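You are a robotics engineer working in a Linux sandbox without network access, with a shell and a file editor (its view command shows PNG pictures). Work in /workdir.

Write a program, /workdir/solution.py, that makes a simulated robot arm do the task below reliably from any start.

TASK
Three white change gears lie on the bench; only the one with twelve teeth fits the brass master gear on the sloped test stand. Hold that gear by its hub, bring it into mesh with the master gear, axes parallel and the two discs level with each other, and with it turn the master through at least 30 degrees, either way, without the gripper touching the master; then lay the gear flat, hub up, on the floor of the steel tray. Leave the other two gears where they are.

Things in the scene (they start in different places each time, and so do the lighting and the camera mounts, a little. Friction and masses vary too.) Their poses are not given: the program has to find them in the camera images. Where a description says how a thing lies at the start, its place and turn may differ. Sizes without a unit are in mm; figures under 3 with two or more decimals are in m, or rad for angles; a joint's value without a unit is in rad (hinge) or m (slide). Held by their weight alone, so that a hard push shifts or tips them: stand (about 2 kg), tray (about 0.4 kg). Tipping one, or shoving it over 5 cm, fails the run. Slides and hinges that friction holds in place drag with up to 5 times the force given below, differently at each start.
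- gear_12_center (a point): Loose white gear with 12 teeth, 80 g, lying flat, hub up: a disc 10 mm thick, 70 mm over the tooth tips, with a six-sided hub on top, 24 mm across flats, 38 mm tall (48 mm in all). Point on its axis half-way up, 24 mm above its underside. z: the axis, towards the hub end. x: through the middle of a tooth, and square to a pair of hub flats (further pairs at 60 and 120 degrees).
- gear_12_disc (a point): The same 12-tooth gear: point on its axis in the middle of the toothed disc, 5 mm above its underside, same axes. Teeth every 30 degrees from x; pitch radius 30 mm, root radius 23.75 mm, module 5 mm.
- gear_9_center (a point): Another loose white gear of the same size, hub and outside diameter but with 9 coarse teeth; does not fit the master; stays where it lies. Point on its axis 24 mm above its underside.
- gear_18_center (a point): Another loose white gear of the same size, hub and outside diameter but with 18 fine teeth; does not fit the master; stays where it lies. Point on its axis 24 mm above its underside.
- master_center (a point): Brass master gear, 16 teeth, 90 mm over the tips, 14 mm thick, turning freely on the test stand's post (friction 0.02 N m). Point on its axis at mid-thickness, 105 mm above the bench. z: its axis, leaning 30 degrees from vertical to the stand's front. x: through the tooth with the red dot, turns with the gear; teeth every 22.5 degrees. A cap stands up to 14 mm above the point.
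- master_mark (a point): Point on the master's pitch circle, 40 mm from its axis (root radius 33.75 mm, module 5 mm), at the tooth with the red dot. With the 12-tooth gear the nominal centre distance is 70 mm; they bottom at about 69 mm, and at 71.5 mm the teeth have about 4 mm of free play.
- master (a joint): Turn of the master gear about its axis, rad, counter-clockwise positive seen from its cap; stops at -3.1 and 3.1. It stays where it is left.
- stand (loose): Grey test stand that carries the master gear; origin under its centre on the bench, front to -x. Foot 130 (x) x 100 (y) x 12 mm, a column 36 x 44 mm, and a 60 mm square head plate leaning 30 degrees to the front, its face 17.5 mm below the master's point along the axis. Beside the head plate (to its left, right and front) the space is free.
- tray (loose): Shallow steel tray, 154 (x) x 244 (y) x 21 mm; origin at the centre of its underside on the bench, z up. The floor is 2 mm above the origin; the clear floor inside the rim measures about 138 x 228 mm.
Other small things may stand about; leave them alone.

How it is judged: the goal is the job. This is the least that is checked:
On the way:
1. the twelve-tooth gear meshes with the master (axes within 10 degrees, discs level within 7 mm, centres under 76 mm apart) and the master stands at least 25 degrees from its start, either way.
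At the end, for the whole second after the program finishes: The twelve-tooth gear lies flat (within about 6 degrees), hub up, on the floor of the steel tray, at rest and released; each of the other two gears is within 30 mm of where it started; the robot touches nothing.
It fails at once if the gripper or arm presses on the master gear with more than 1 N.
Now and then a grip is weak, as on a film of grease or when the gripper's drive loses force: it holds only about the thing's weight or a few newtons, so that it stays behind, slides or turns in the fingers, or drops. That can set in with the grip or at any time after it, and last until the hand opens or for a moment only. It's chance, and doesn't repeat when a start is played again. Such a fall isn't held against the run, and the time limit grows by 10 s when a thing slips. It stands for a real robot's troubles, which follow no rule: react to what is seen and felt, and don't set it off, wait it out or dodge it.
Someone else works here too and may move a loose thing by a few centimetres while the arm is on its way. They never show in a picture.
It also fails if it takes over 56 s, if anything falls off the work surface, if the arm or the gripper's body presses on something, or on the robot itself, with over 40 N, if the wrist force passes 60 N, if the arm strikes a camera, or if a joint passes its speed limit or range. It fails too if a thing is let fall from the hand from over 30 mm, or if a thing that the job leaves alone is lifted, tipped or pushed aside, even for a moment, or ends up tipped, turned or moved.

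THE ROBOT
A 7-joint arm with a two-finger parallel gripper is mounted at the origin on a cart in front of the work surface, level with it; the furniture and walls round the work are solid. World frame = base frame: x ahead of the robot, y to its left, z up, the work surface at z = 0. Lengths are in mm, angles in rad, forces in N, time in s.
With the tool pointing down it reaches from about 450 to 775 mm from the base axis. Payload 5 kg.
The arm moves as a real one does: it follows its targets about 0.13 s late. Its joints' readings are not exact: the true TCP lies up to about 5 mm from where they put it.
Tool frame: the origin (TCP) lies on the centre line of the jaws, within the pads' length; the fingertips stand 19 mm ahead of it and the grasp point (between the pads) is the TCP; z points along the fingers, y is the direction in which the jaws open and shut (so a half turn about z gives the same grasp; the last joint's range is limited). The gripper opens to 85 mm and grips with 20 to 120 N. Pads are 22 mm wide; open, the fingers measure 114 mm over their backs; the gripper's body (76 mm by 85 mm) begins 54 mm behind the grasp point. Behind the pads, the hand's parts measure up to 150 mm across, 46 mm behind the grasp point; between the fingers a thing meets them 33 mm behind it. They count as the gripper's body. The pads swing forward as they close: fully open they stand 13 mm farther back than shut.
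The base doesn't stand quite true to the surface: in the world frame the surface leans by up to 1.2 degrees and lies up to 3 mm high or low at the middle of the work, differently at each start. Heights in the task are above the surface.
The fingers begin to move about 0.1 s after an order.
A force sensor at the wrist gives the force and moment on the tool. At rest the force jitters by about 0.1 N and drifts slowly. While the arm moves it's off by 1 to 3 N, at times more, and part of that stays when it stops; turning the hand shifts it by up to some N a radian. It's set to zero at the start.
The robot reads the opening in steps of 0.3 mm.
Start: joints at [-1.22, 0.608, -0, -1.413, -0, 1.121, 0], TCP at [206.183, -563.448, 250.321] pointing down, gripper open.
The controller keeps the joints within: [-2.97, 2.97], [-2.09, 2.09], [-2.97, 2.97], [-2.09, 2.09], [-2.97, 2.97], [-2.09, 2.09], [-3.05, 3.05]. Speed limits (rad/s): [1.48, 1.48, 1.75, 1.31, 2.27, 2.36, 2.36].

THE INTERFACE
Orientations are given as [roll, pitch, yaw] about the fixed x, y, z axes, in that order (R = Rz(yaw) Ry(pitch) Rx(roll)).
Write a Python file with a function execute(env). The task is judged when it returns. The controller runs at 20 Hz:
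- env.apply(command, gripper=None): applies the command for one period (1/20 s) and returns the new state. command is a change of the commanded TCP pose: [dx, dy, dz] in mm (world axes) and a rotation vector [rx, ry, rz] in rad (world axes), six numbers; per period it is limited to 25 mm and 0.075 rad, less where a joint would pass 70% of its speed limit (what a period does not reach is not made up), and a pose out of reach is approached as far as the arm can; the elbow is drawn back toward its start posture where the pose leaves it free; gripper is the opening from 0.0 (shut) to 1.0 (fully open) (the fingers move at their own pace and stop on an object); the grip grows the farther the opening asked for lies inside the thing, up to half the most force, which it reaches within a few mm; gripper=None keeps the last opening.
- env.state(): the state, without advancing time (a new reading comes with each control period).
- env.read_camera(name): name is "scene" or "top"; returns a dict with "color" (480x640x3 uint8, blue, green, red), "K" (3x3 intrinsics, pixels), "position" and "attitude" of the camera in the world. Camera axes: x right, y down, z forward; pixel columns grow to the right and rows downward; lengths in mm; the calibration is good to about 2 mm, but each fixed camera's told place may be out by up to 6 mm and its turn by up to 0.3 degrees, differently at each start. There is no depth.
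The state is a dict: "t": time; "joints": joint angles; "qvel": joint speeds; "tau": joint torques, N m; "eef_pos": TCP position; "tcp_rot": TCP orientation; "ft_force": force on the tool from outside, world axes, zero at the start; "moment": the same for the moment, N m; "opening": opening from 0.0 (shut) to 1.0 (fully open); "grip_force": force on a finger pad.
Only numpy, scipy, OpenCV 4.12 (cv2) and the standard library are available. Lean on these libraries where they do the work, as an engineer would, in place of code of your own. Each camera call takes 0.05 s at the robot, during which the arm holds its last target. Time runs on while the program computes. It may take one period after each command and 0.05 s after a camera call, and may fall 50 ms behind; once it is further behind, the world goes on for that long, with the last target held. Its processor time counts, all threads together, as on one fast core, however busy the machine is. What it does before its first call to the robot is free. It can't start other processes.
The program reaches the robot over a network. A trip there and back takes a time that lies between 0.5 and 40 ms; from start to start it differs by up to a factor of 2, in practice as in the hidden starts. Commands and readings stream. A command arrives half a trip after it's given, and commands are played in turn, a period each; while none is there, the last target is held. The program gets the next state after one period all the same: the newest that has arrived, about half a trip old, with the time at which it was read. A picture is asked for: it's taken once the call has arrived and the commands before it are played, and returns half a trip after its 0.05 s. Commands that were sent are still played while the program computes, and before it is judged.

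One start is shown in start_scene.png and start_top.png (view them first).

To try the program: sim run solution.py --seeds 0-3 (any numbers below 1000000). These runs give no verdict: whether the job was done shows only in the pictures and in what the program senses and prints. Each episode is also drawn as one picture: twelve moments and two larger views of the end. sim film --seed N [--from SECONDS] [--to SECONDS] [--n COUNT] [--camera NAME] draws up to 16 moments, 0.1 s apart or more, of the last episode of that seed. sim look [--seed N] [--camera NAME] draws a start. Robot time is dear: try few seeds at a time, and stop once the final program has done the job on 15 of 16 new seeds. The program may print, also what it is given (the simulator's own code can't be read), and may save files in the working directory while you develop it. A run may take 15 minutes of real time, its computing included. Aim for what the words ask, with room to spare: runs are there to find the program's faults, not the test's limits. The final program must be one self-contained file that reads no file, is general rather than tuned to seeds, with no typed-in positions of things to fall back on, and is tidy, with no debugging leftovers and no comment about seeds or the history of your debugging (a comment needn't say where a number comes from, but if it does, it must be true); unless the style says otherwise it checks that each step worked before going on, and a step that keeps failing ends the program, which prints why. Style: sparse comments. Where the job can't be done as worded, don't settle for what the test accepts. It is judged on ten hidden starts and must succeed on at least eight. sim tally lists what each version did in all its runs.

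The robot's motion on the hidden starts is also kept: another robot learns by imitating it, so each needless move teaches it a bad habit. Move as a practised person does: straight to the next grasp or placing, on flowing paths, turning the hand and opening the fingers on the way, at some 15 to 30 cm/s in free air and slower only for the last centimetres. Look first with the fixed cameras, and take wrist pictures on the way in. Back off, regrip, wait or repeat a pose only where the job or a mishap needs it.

View /workdir/start_scene.png

View /workdir/start_top.png

```bash
cd /workdir; ls -la; sim --help; sim run --help; sim look --help; sim film --help; nproc; python3 -V
```

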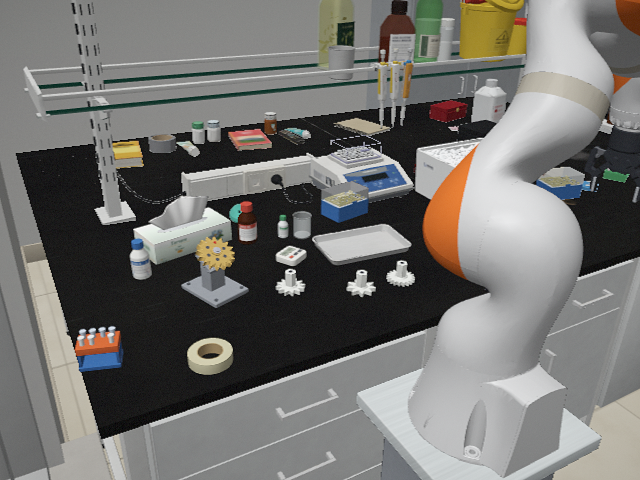

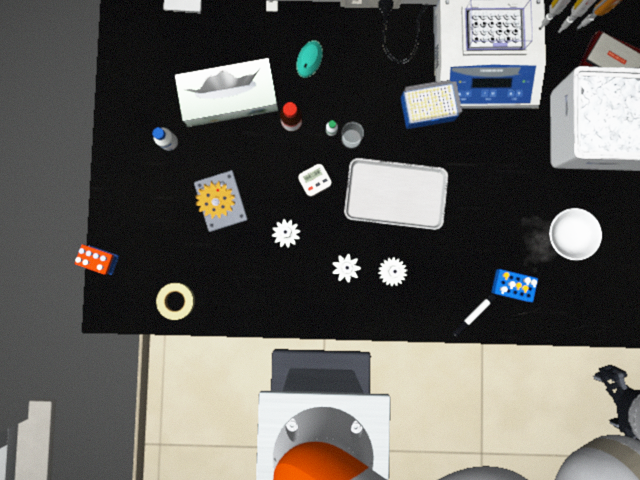

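```text
total 1008
drwxr-xr-x  3 agent agent   4096 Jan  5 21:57 .
drwxr-xr-x 23 root  root    4096 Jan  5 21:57 ..
drwxr-xr-x  2 agent agent   4096 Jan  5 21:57 pics
-rw-r--r--  1 agent agent 488166 Jan  1  1970 start_scene.png
-rw-r--r--  1 agent agent 528016 Jan  1  1970 start_top.png
usage: sim [-h] {run,look,film,tally} ...

positional arguments:
  {run,look,film,tally}

options:
  -h, --help            show this help message and exit
usage: sim run [-h] [--seeds SEEDS] [--film] program

positional arguments:
  program

options:
  -h, --help     show this help message and exit
  --seeds SEEDS
  --film
usage: sim look [-h] [--seed SEED] [--camera CAMERA]

options:
  -h, --help       show this help message and exit
  --seed SEED
  --camera CAMERA
usage: sim film [-h] [--seed SEED] [--from START] [--to STOP] [--n N]
                [--camera CAMERA]

options:
  -h, --help       show this help message and exit
  --seed SEED
  --from START
  --to STOP
  --n N
  --camera CAMERA
4
Python 3.13.15
```

```bash
cd /workdir; mkdir -p data; cat > cap.py <<'E'
import numpy as np, pickle, os, time
def execute(env):
    d={'state':env.state()}
    for n in ('top','scene'):
        d[n]=[env.read_camera(n) for _ in range(3)]
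    k=int(abs(d['top'][0]['position'][0])*1000)
    pickle.dump(d,open(f'/workdir/data/cap_{k}.pkl','wb'))
    print(k,{n:(d[n][0]['K'],d[n][0]['position'],d[n][0]['attitude']) for n in ('top','scene')}, env.state())
E
time sim run cap.py --seeds 0-7; ls data pics
```

```text
seed 0: ran (1.69 s)
  peaks (forces smoothed over 0.04 s; joint_speed as a share of its limit): {'wrist_N': 0.03, 'joint_speed': 0.0}
  printed:
    417121 {'top': (array([[591.33895715,   0.        , 314.04259808],
           [  0.        , 591.33895715, 236.08270407],
           [  0.        ,   0.        ,   1.        ]]), array([ 417.1218534 ,   20.40240152, 1450.24783841]), array([-3.06613008,  0.00950361, -1.56811885])), 'scene': (array([[595.13379691,   0.        , 330.11273603],
           [  0.        , 595.13379691, 242.44856099],
           [  0.        ,   0.        ,   1.        ]]), array([-588.16806259,  635.15226616,  758.89495067]), array([-2.0600593 ,  0.03472009, -2.12338507]))} {'t': 0.3833, 'joints': array([-1.22000526e+00,  6.07801054e-01,  5.37565148e-06, -1.41320173e+00,
            2.22180074e-06,  1.12060461e+00,  3.03303135e-06]), 'qvel': array([ 0.00021215, -0.00523869, -0.00139988,  0.00088902,  0.0005276 ,
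           -0.00058778,  0.00010836]), 'tau': array([-1.70589545e-01, -5.79058522e+01, -6.25829187e-01,  2.39779381e+01,
           -6.63007410e-01, -1.38023430e-02, -8.81112134e-03]), 'eef_pos': array([ 206.18284394, -563.44589859,  250.31983777]), 'tcp_rot': array([-3.14158758e+00,  1.47428000e-05, -1.22000485e+00]), 'ft_force': array([ 0.03472762, -0.11006593, -0.08931581]), 'moment': array([-0.00981069,  0.00505557,  0.00586638]), 'grip_force': 0.0, 'opening': 1.001592505854801}
seed 1: ran (1.72 s)
  peaks (forces smoothed over 0.04 s; joint_speed as a share of its limit): {'wrist_N': 0.03, 'joint_speed': 0.0}
  printed:
    440301 {'top': (array([[591.33895715,   0.        , 314.04259808],
           [  0.        , 591.33895715, 236.08270407],
           [  0.        ,   0.        ,   1.        ]]), array([ 440.3016935 ,   27.43633829, 1444.13589562]), array([-3.10617428, -0.00673802, -1.58999224])), 'scene': (array([[595.13379691,   0.        , 330.11273603],
           [  0.        , 595.13379691, 242.44856099],
           [  0.        ,   0.        ,   1.        ]]), array([-559.67158835,  662.77510665,  768.55149052]), array([-2.06577815, -0.00409815, -2.09130478]))} {'t': 0.4083, 'joints': array([-1.21999166e+00,  6.07792396e-01, -8.49091465e-06, -1.41320098e+00,
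           -1.39425126e-06,  1.12060715e+00, -2.56285633e-06]), 'qvel': array([-0.00579848,  0.00233823,  0.00243241, -0.00193165,  0.00013572,
            0.00435425, -0.003136  ]), 'tau': array([ 9.51093799e-01, -5.81014643e+01, -8.60943102e-02,  2.38855176e+01,
           -6.06346852e-01,  5.22599609e-03,  7.55720552e-03]), 'eef_pos': array([ 206.18261652, -563.4465992 ,  250.32530401]), 'tcp_rot': array([ 3.14158655e+00,  7.87209153e-06, -1.21999547e+00]), 'ft_force': array([-0.01083016,  0.01628066,  0.06378946]), 'moment': array([ 0.00752553, -0.00193054,  0.00019919]), 'grip_force': 0.0, 'opening': 1.001592505854801}
seed 2: ran (1.75 s)
  peaks (forces smoothed over 0.04 s; joint_speed as a share of its limit): {'wrist_N': 0.03, 'joint_speed': 0.0}
  printed:
    397489 {'top': (array([[591.33895715,   0.        , 314.04259808],
           [  0.        , 591.33895715, 236.08270407],
           [  0.        ,   0.        ,   1.        ]]), array([ 397.4898703 ,   -2.08567428, 1470.69730574]), array([-3.06537222,  0.01892997, -1.60016132])), 'scene': (array([[595.13379691,   0.        , 330.11273603],
           [  0.        , 595.13379691, 242.44856099],
           [  0.        ,   0.        ,   1.        ]]), array([-595.76930067,  632.72140105,  761.63420009]), array([-2.06078237,  0.0126912 , -2.09833297]))} {'t': 0.4417, 'joints': array([-1.22000203e+00,  6.07786184e-01, -2.77913692e-06, -1.41320035e+00,
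           -3.76883907e-07,  1.12059349e+00, -2.31235016e-07]), 'qvel': array([ 0.00240075,  0.00369554,  0.0006408 ,  0.00437117,  0.0038059 ,
           -0.0009168 ,  0.00185989]), 'tau': array([-4.54188302e-01, -5.78606813e+01, -7.44423660e-01,  2.39908450e+01,
           -6.56444483e-01, -1.49670216e-02,  2.50741227e-03]), 'eef_pos': array([ 206.18164342, -563.45206269,  250.32925787]), 'tcp_rot': array([ 3.14159073e+00, -1.26249898e-05, -1.22000392e+00]), 'ft_force': array([ 0.11187384, -0.07654699, -0.01074071]), 'moment': array([-0.00251786, -0.00450963,  0.00399373]), 'grip_force': 0.0, 'opening': 1.001592505854801}
seed 3: ran (1.72 s)
  peaks (forces smoothed over 0.04 s; joint_speed as a share of its limit): {'wrist_N': 0.03, 'joint_speed': 0.0}
  printed:
    388839 {'top': (array([[591.33895715,   0.        , 314.04259808],
           [  0.        , 591.33895715, 236.08270407],
           [  0.        ,   0.        ,   1.        ]]), array([ 388.83960626,    9.47131226, 1462.24579378]), array([-3.06242864,  0.00906341, -1.58318492])), 'scene': (array([[595.13379691,   0.        , 330.11273603],
           [  0.        , 595.13379691, 242.44856099],
           [  0.        ,   0.        ,   1.        ]]), array([-598.45254677,  650.6099045 ,  741.21455231]), array([-2.03605943, -0.00750974, -2.07929009]))} {'t': 0.4167, 'joints': array([-1.22000006e+00,  6.07798268e-01, -1.06272468e-06, -1.41320325e+00,
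           -1.21890173e-06,  1.12059683e+00,  9.44315033e-06]), 'qvel': array([ 0.0021067 ,  0.00032704, -0.00344905,  0.00040868, -0.00120868,
           -0.00143263,  0.00141596]), 'tau': array([-1.18309846e+00, -5.83079206e+01, -1.10399891e+00,  2.37978203e+01,
           -6.87157096e-01,  2.55680438e-02, -2.17426874e-03]), 'eef_pos': array([ 206.18222179, -563.44804145,  250.32096465]), 'tcp_rot': array([ 3.14159095e+00,  5.69476065e-06, -1.22000984e+00]), 'ft_force': array([-0.12907844,  0.11398055, -0.05249292]), 'moment': array([ 0.01088212, -0.00319544, -0.00021351]), 'grip_force': 0.0, 'opening': 1.001592505854801}
seed 4: ran (1.69 s)
  peaks (forces smoothed over 0.04 s; joint_speed as a share of its limit): {'wrist_N': 0.03, 'joint_speed': 0.0}
  printed:
    435209 {'top': (array([[591.33895715,   0.        , 314.04259808],
           [  0.        , 591.33895715, 236.08270407],
           [  0.        ,   0.        ,   1.        ]]), array([ 435.20960585,   30.13764943, 1443.38455691]), array([-3.07404879, -0.00868048, -1.60310763])), 'scene': (array([[595.13379691,   0.        , 330.11273603],
           [  0.        , 595.13379691, 242.44856099],
           [  0.        ,   0.        ,   1.        ]]), array([-568.4023084 ,  669.14981567,  786.38179931]), array([-2.07331662, -0.01691489, -2.10327963]))} {'t': 0.3833, 'joints': array([-1.21999894e+00,  6.07802012e-01,  5.65918198e-06, -1.41319851e+00,
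           -2.55895828e-06,  1.12060118e+00, -2.94657937e-06]), 'qvel': array([ 0.00160833, -0.00182217,  0.00061959, -0.00039824, -0.00097552,
           -0.00312535,  0.00087453]), 'tau': array([ 7.26544262e-01, -5.82409965e+01, -1.90248127e-01,  2.38382540e+01,
           -6.08301628e-01,  1.30792149e-02, -2.39348464e-03]), 'eef_pos': array([ 206.18622001, -563.44713699,  250.32042513]), 'tcp_rot': array([-3.14159173e+00,  9.04421733e-06, -1.21999023e+00]), 'ft_force': array([-0.23198065,  0.07310058, -0.14392375]), 'moment': array([-0.00364284,  0.01426144,  0.00338033]), 'grip_force': 0.0, 'opening': 1.001592505854801}
seed 5: ran (1.75 s)
  peaks (forces smoothed over 0.04 s; joint_speed as a share of its limit): {'wrist_N': 0.04, 'joint_speed': 0.0}
  printed:
    392217 {'top': (array([[591.33895715,   0.        , 314.04259808],
           [  0.        , 591.33895715, 236.08270407],
           [  0.        ,   0.        ,   1.        ]]), array([ 3.92217463e+02, -6.52001959e-01,  1.46994565e+03]), array([-3.05701736,  0.01500706, -1.59108654])), 'scene': (array([[595.13379691,   0.        , 330.11273603],
           [  0.        , 595.13379691, 242.44856099],
           [  0.        ,   0.        ,   1.        ]]), array([-583.13998021,  658.59055976,  762.06130088]), array([-2.03826358,  0.02433011, -2.09635665]))} {'t': 0.4417, 'joints': array([-1.22000207e+00,  6.07802167e-01,  7.90003613e-07, -1.41319943e+00,
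            7.19002442e-06,  1.12058929e+00,  3.98911111e-06]), 'qvel': array([ 0.00307324,  0.00135844,  0.00051146, -0.00155985,  0.00021747,
           -0.00130013, -0.00049064]), 'tau': array([-3.02133073e-01, -5.76986231e+01, -6.83450563e-01,  2.40541416e+01,
           -6.52997334e-01, -3.03266615e-02,  6.13904171e-03]), 'eef_pos': array([ 206.18522475, -563.45058618,  250.31999983]), 'tcp_rot': array([-3.14158573e+00, -1.76639250e-06, -1.22000853e+00]), 'ft_force': array([0.08187865, 0.18446009, 0.14827906]), 'moment': array([ 0.00482093, -0.01030012, -0.00454834]), 'grip_force': 0.0, 'opening': 1.001592505854801}
seed 6: ran (1.72 s)
  peaks (forces smoothed over 0.04 s; joint_speed as a share of its limit): {'wrist_N': 0.04, 'joint_speed': 0.0}
  printed:
    420513 {'top': (array([[591.33895715,   0.        , 314.04259808],
           [  0.        , 591.33895715, 236.08270407],
           [  0.        ,   0.        ,   1.        ]]), array([ 420.51345514,    1.57707354, 1471.85833554]), array([-3.08501489,  0.00638108, -1.54605371])), 'scene': (array([[595.13379691,   0.        , 330.11273603],
           [  0.        , 595.13379691, 242.44856099],
           [  0.        ,   0.        ,   1.        ]]), array([-559.63376336,  669.34740599,  794.93104244]), array([-2.06481856,  0.0171675 , -2.11253989]))} {'t': 0.4083, 'joints': array([-1.21999993e+00,  6.07803087e-01, -3.34044340e-06, -1.41320829e+00,
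           -3.29623715e-06,  1.12060045e+00, -5.06224780e-06]), 'qvel': array([-0.00061817, -0.00023224, -0.00107056,  0.0032225 ,  0.0002257 ,
            0.0054901 ,  0.00149337]), 'tau': array([ 7.45594855e-01, -5.79841634e+01, -1.76878296e-01,  2.39306148e+01,
           -6.09285825e-01, -6.07894538e-03, -3.59320039e-03]), 'eef_pos': array([ 206.17929225, -563.44503073,  250.31625744]), 'tcp_rot': array([ 3.14158778e+00,  1.91718092e-05, -1.21999618e+00]), 'ft_force': array([-0.01873516, -0.01891209,  0.02608075]), 'moment': array([-0.00679999,  0.005361  , -0.00488464]), 'grip_force': 0.0, 'opening': 1.001592505854801}
seed 7: ran (1.72 s)
  peaks (forces smoothed over 0.04 s; joint_speed as a share of its limit): {'wrist_N': 0.02, 'joint_speed': 0.0}
  printed:
    403633 {'top': (array([[591.33895715,   0.        , 314.04259808],
           [  0.        , 591.33895715, 236.08270407],
           [  0.        ,   0.        ,   1.        ]]), array([ 403.63307101,   12.71455362, 1439.12174255]), array([-3.075482  , -0.01126459, -1.58556702])), 'scene': (array([[595.13379691,   0.        , 330.11273603],
           [  0.        , 595.13379691, 242.44856099],
           [  0.        ,   0.        ,   1.        ]]), array([-608.63661899,  638.02627086,  748.36136375]), array([-2.02583646,  0.03065713, -2.10252346]))} {'t': 0.4083, 'joints': array([-1.21999220e+00,  6.07794201e-01, -1.54162086e-07, -1.41320192e+00,
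           -2.26183044e-06,  1.12060833e+00,  4.84016629e-07]), 'qvel': array([ 1.69192479e-03,  2.38526121e-03,  3.05276828e-04, -8.10384073e-05,
           -6.83848004e-04, -2.34290939e-03,  1.35410126e-03]), 'tau': array([-8.10172075e-01, -5.78503933e+01, -9.15994466e-01,  2.40050372e+01,
           -6.86953261e-01, -2.40056411e-02,  2.76399181e-03]), 'eef_pos': array([ 206.18612314, -563.44429456,  250.3238809 ]), 'tcp_rot': array([ 3.14159053e+00,  1.18065862e-05, -1.21999183e+00]), 'ft_force': array([0.06698319, 0.04624827, 0.10408207]), 'moment': array([ 0.00394444, -0.00724227, -0.00100844]), 'grip_force': 0.0, 'opening': 1.001592505854801}
8 run
data:
cap_388839.pkl
cap_392217.pkl
cap_397489.pkl
cap_403633.pkl
cap_417121.pkl
cap_420513.pkl
cap_435209.pkl
cap_440301.pkl

pics:

real	0m12.823s
user	0m0.027s
sys	0m0.000s
```

```bash
cd /workdir; i=0; for k in 417121 440301 397489 388839 435209 392217 420513 403633; do mv data/cap_$k.pkl data/s$i.pkl; i=$((i+1)); done
cat > v.py <<'E'
import pickle,cv2,numpy as np
D=[pickle.load(open(f'data/s{i}.pkl','rb')) for i in range(8)]
for n in('top','scene'):
    im=[d[n][0]['color'] for d in D]
    cv2.imwrite(f'{n}_all.png',np.vstack([np.hstack(im[i:i+3]) for i in (1,4)]))
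d=D[0]
cv2.imwrite('z.png',np.vstack([cv2.resize(d['top'][0]['color'][150:300,180:460],None,fx=5,fy=5,interpolation=cv2.INTER_NEAREST),cv2.resize(d['scene'][0]['color'][210:320,160:440],None,fx=5,fy=5,interpolation=cv2.INTER_NEAREST)]))
print(np.std(d['top'][0]['color'].astype(float)-d['top'][1]['color'])/1.41)
E
python3 v.py
```

View /workdir/top_all.png

View /workdir/scene_all.png

View /workdir/z.png

```text
3.104793962342484
```

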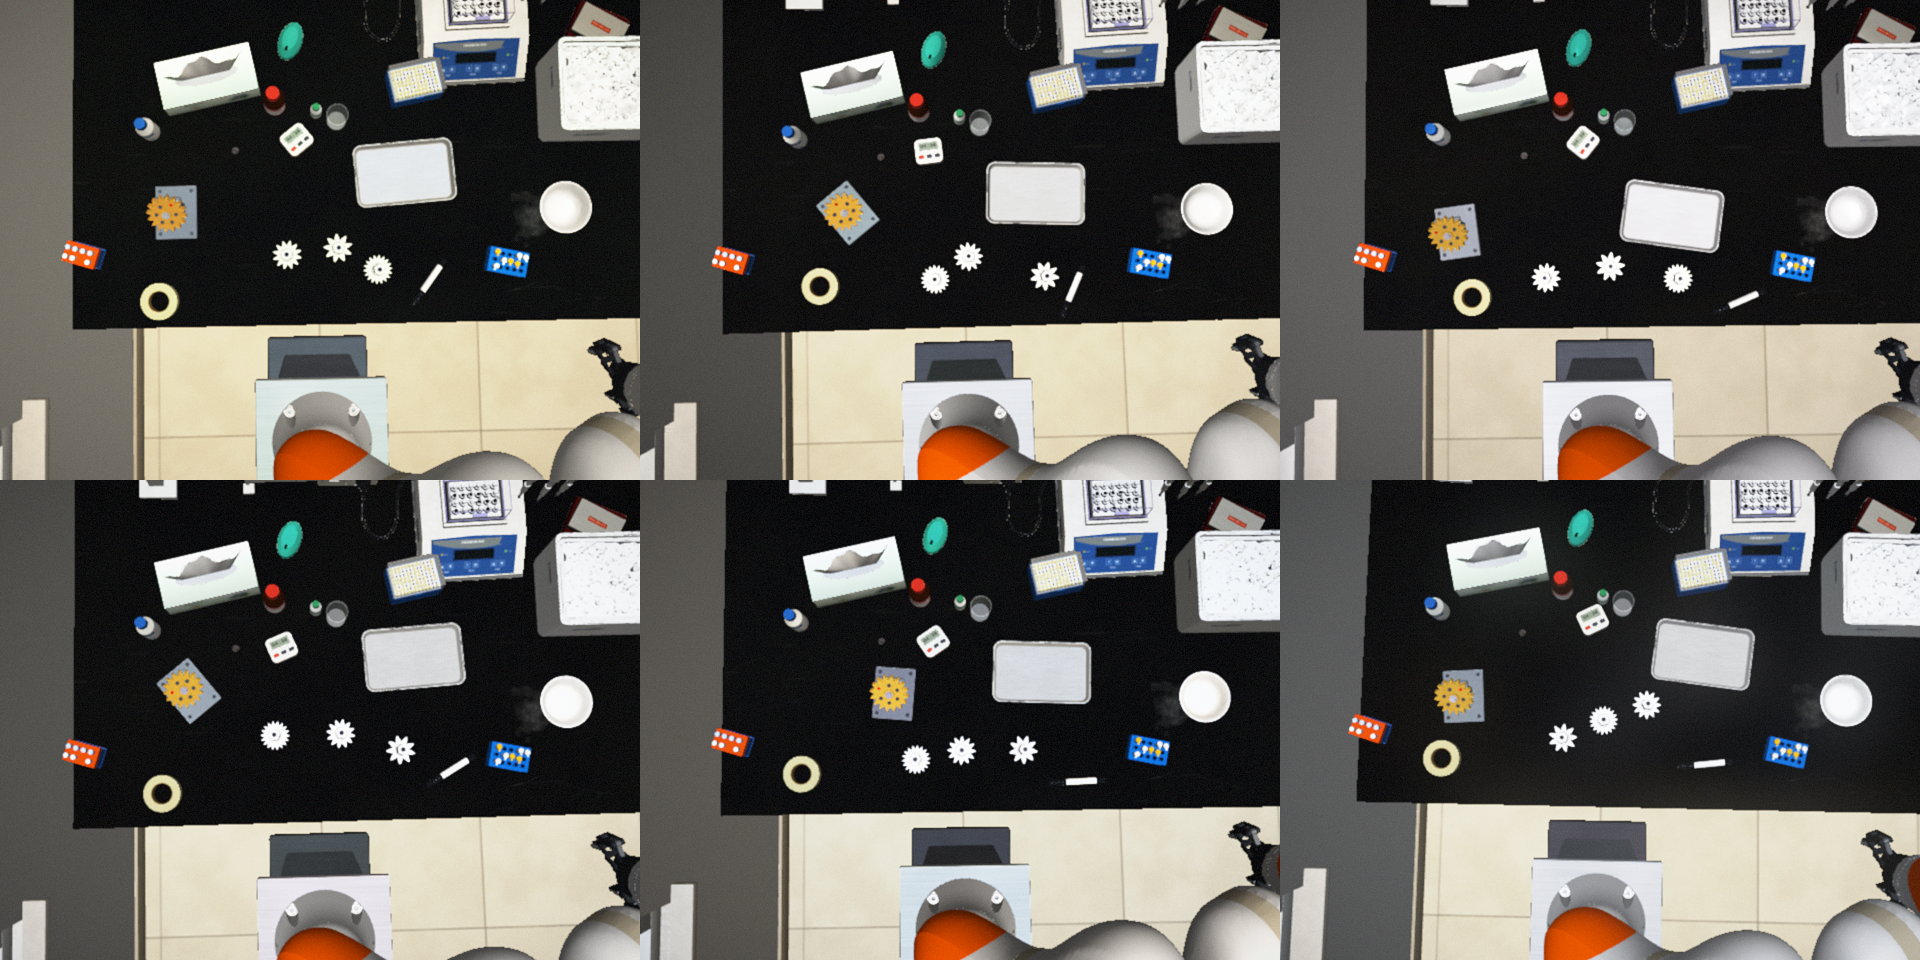

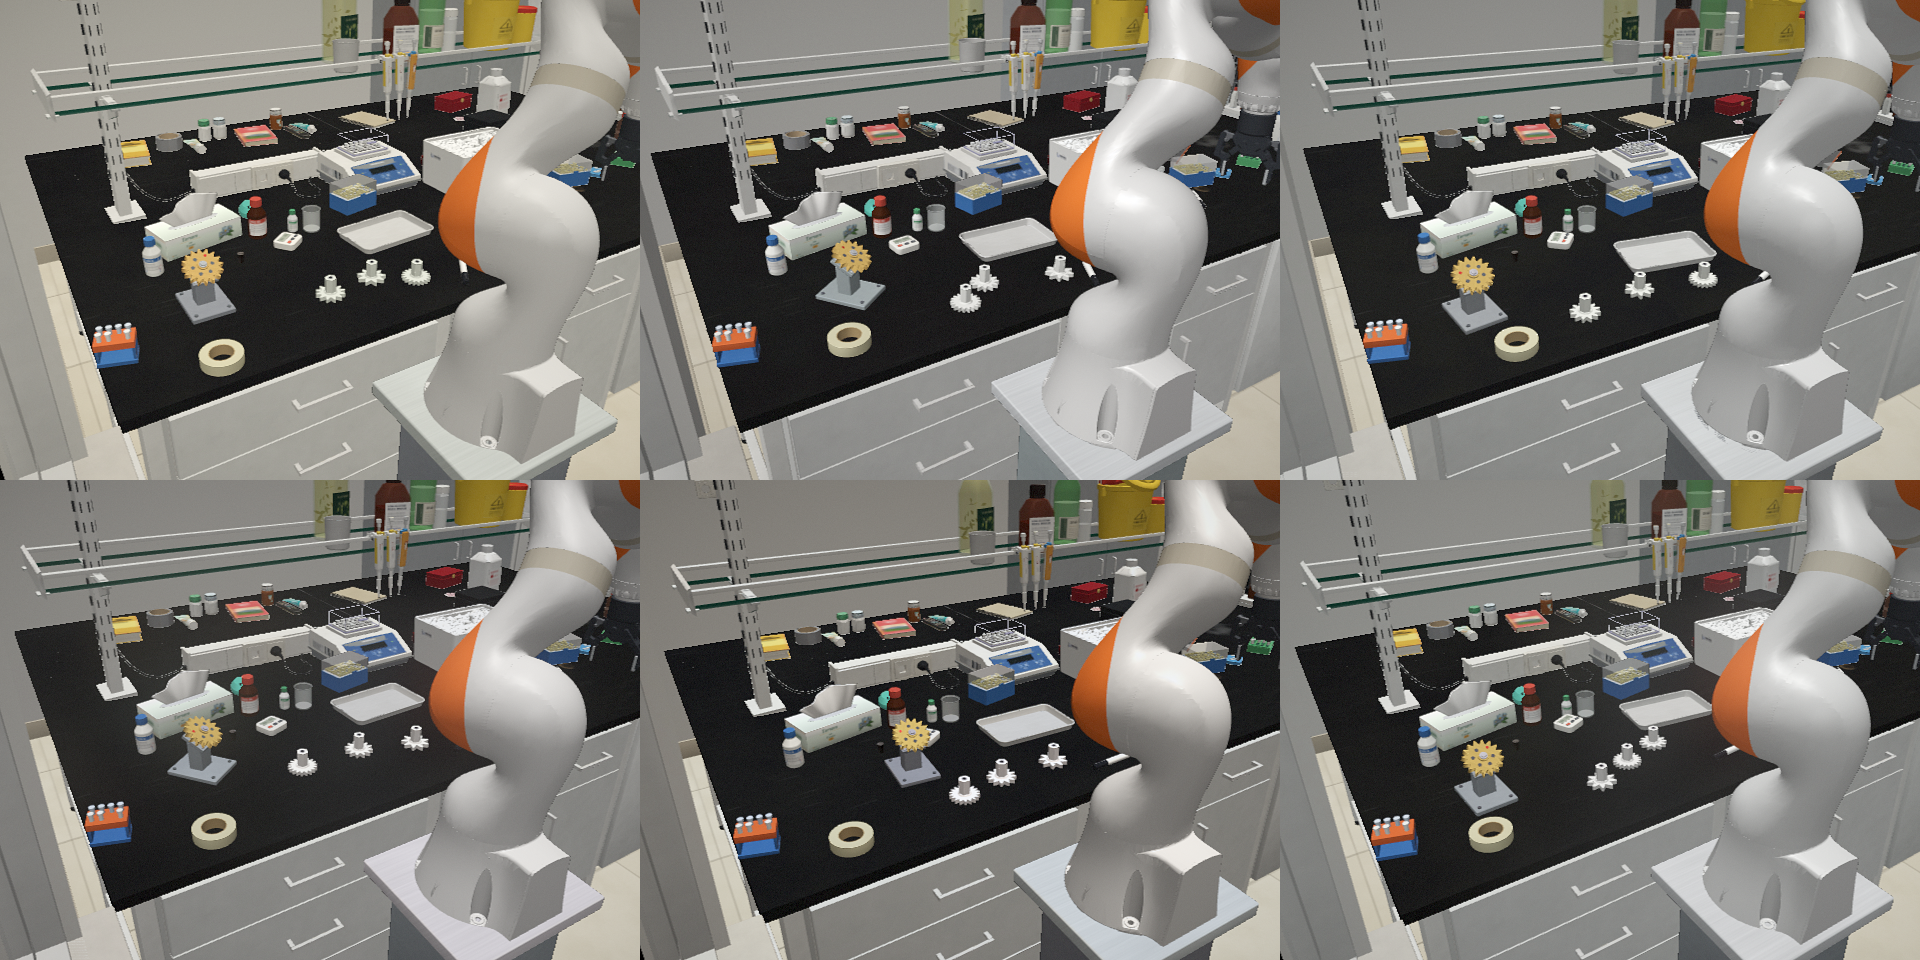

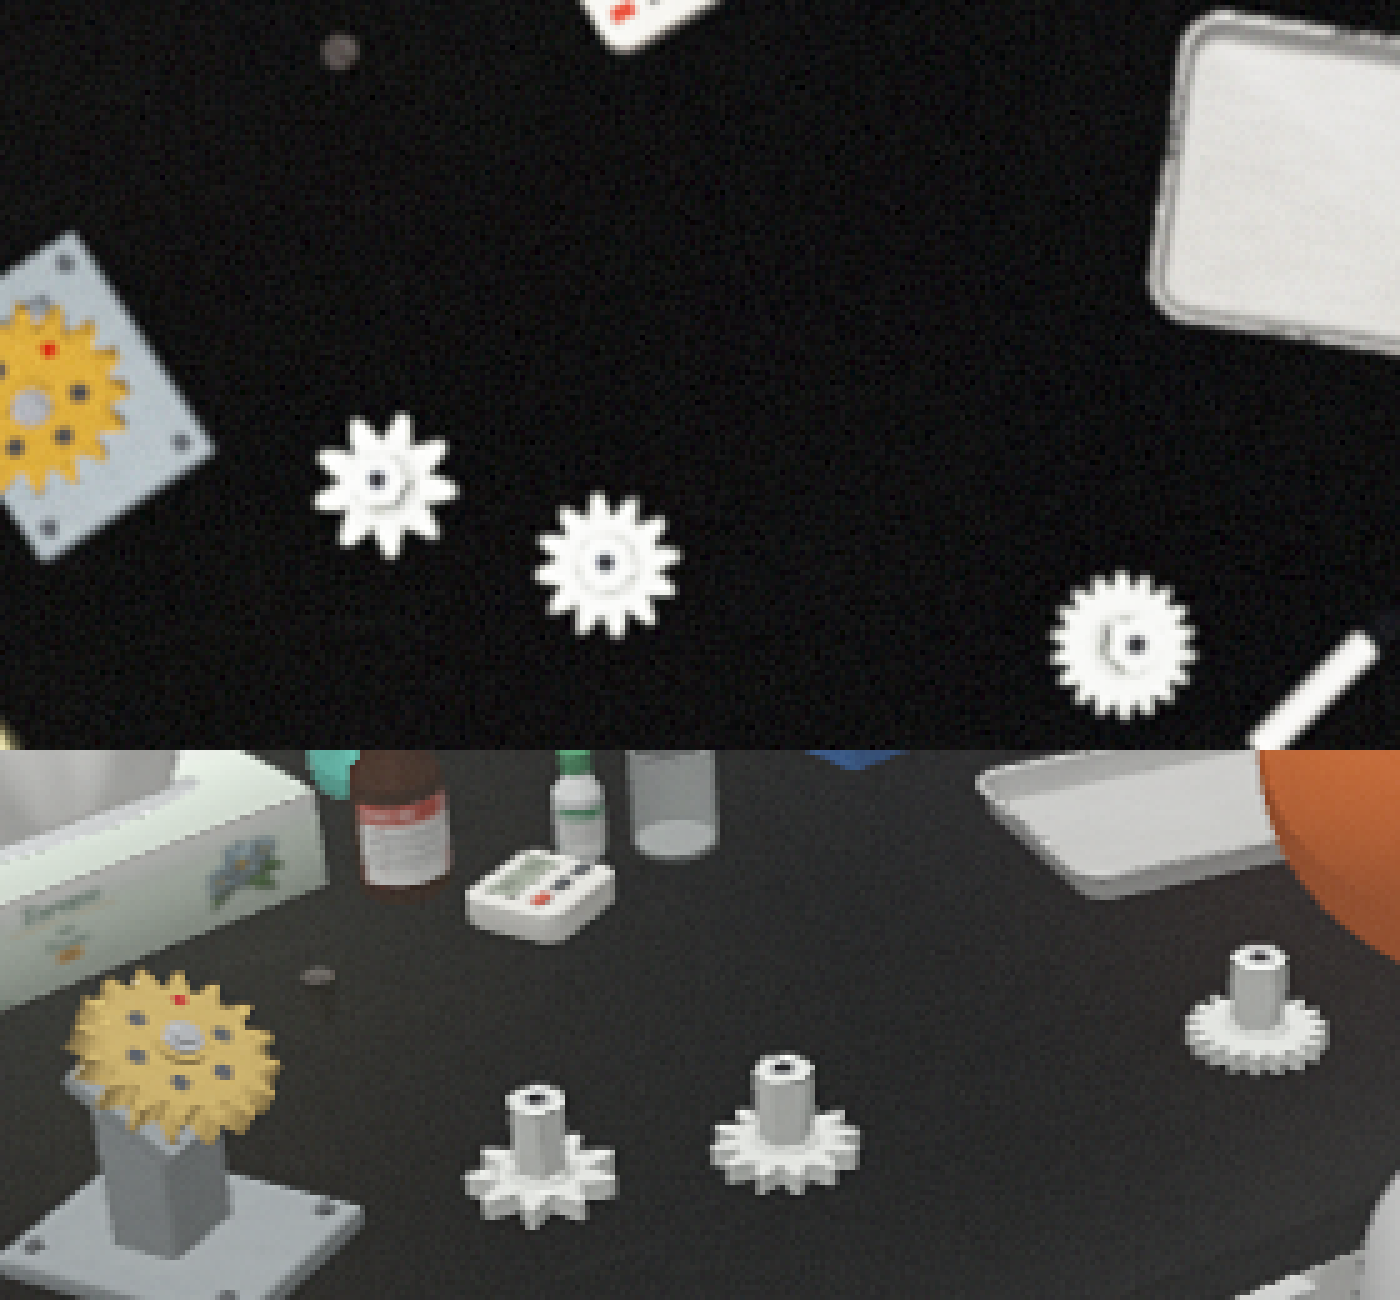

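```bash
cd /workdir; cat > v.py <<'E'
import pickle,cv2,numpy as np
D=[pickle.load(open(f'data/s{i}.pkl','rb')) for i in range(8)]
print(D[0]['top'][0].keys())
def c(s,n,u,v,r=30):
    im=np.mean([f['color'] for f in D[s][n]],0).astype(np.uint8)
    return cv2.resize(im[v-r:v+r,u-r:u+r],(480,480),interpolation=cv2.INTER_CUBIC)
cv2.imwrite('z.png',np.vstack([np.hstack([c(0,'top',301,263,20),c(0,'scene',317,286,20),c(0,'top',188,230,40),c(0,'scene',195,290,45)]),
np.hstack([c(1,'top',287,254,20),c(1,'scene',331,289,20),c(1,'top',172,212,40),c(1,'scene',204,285,45)]),
np.hstack([c(6,'top',367,225,20),c(6,'scene',373,258,20),c(5,'top',252,213,40),c(5,'scene',272,272,45)])]))
E
python3 v.py
```

View /workdir/z.png

```text
dict_keys(['color', 'K', 'position', 'attitude'])
```

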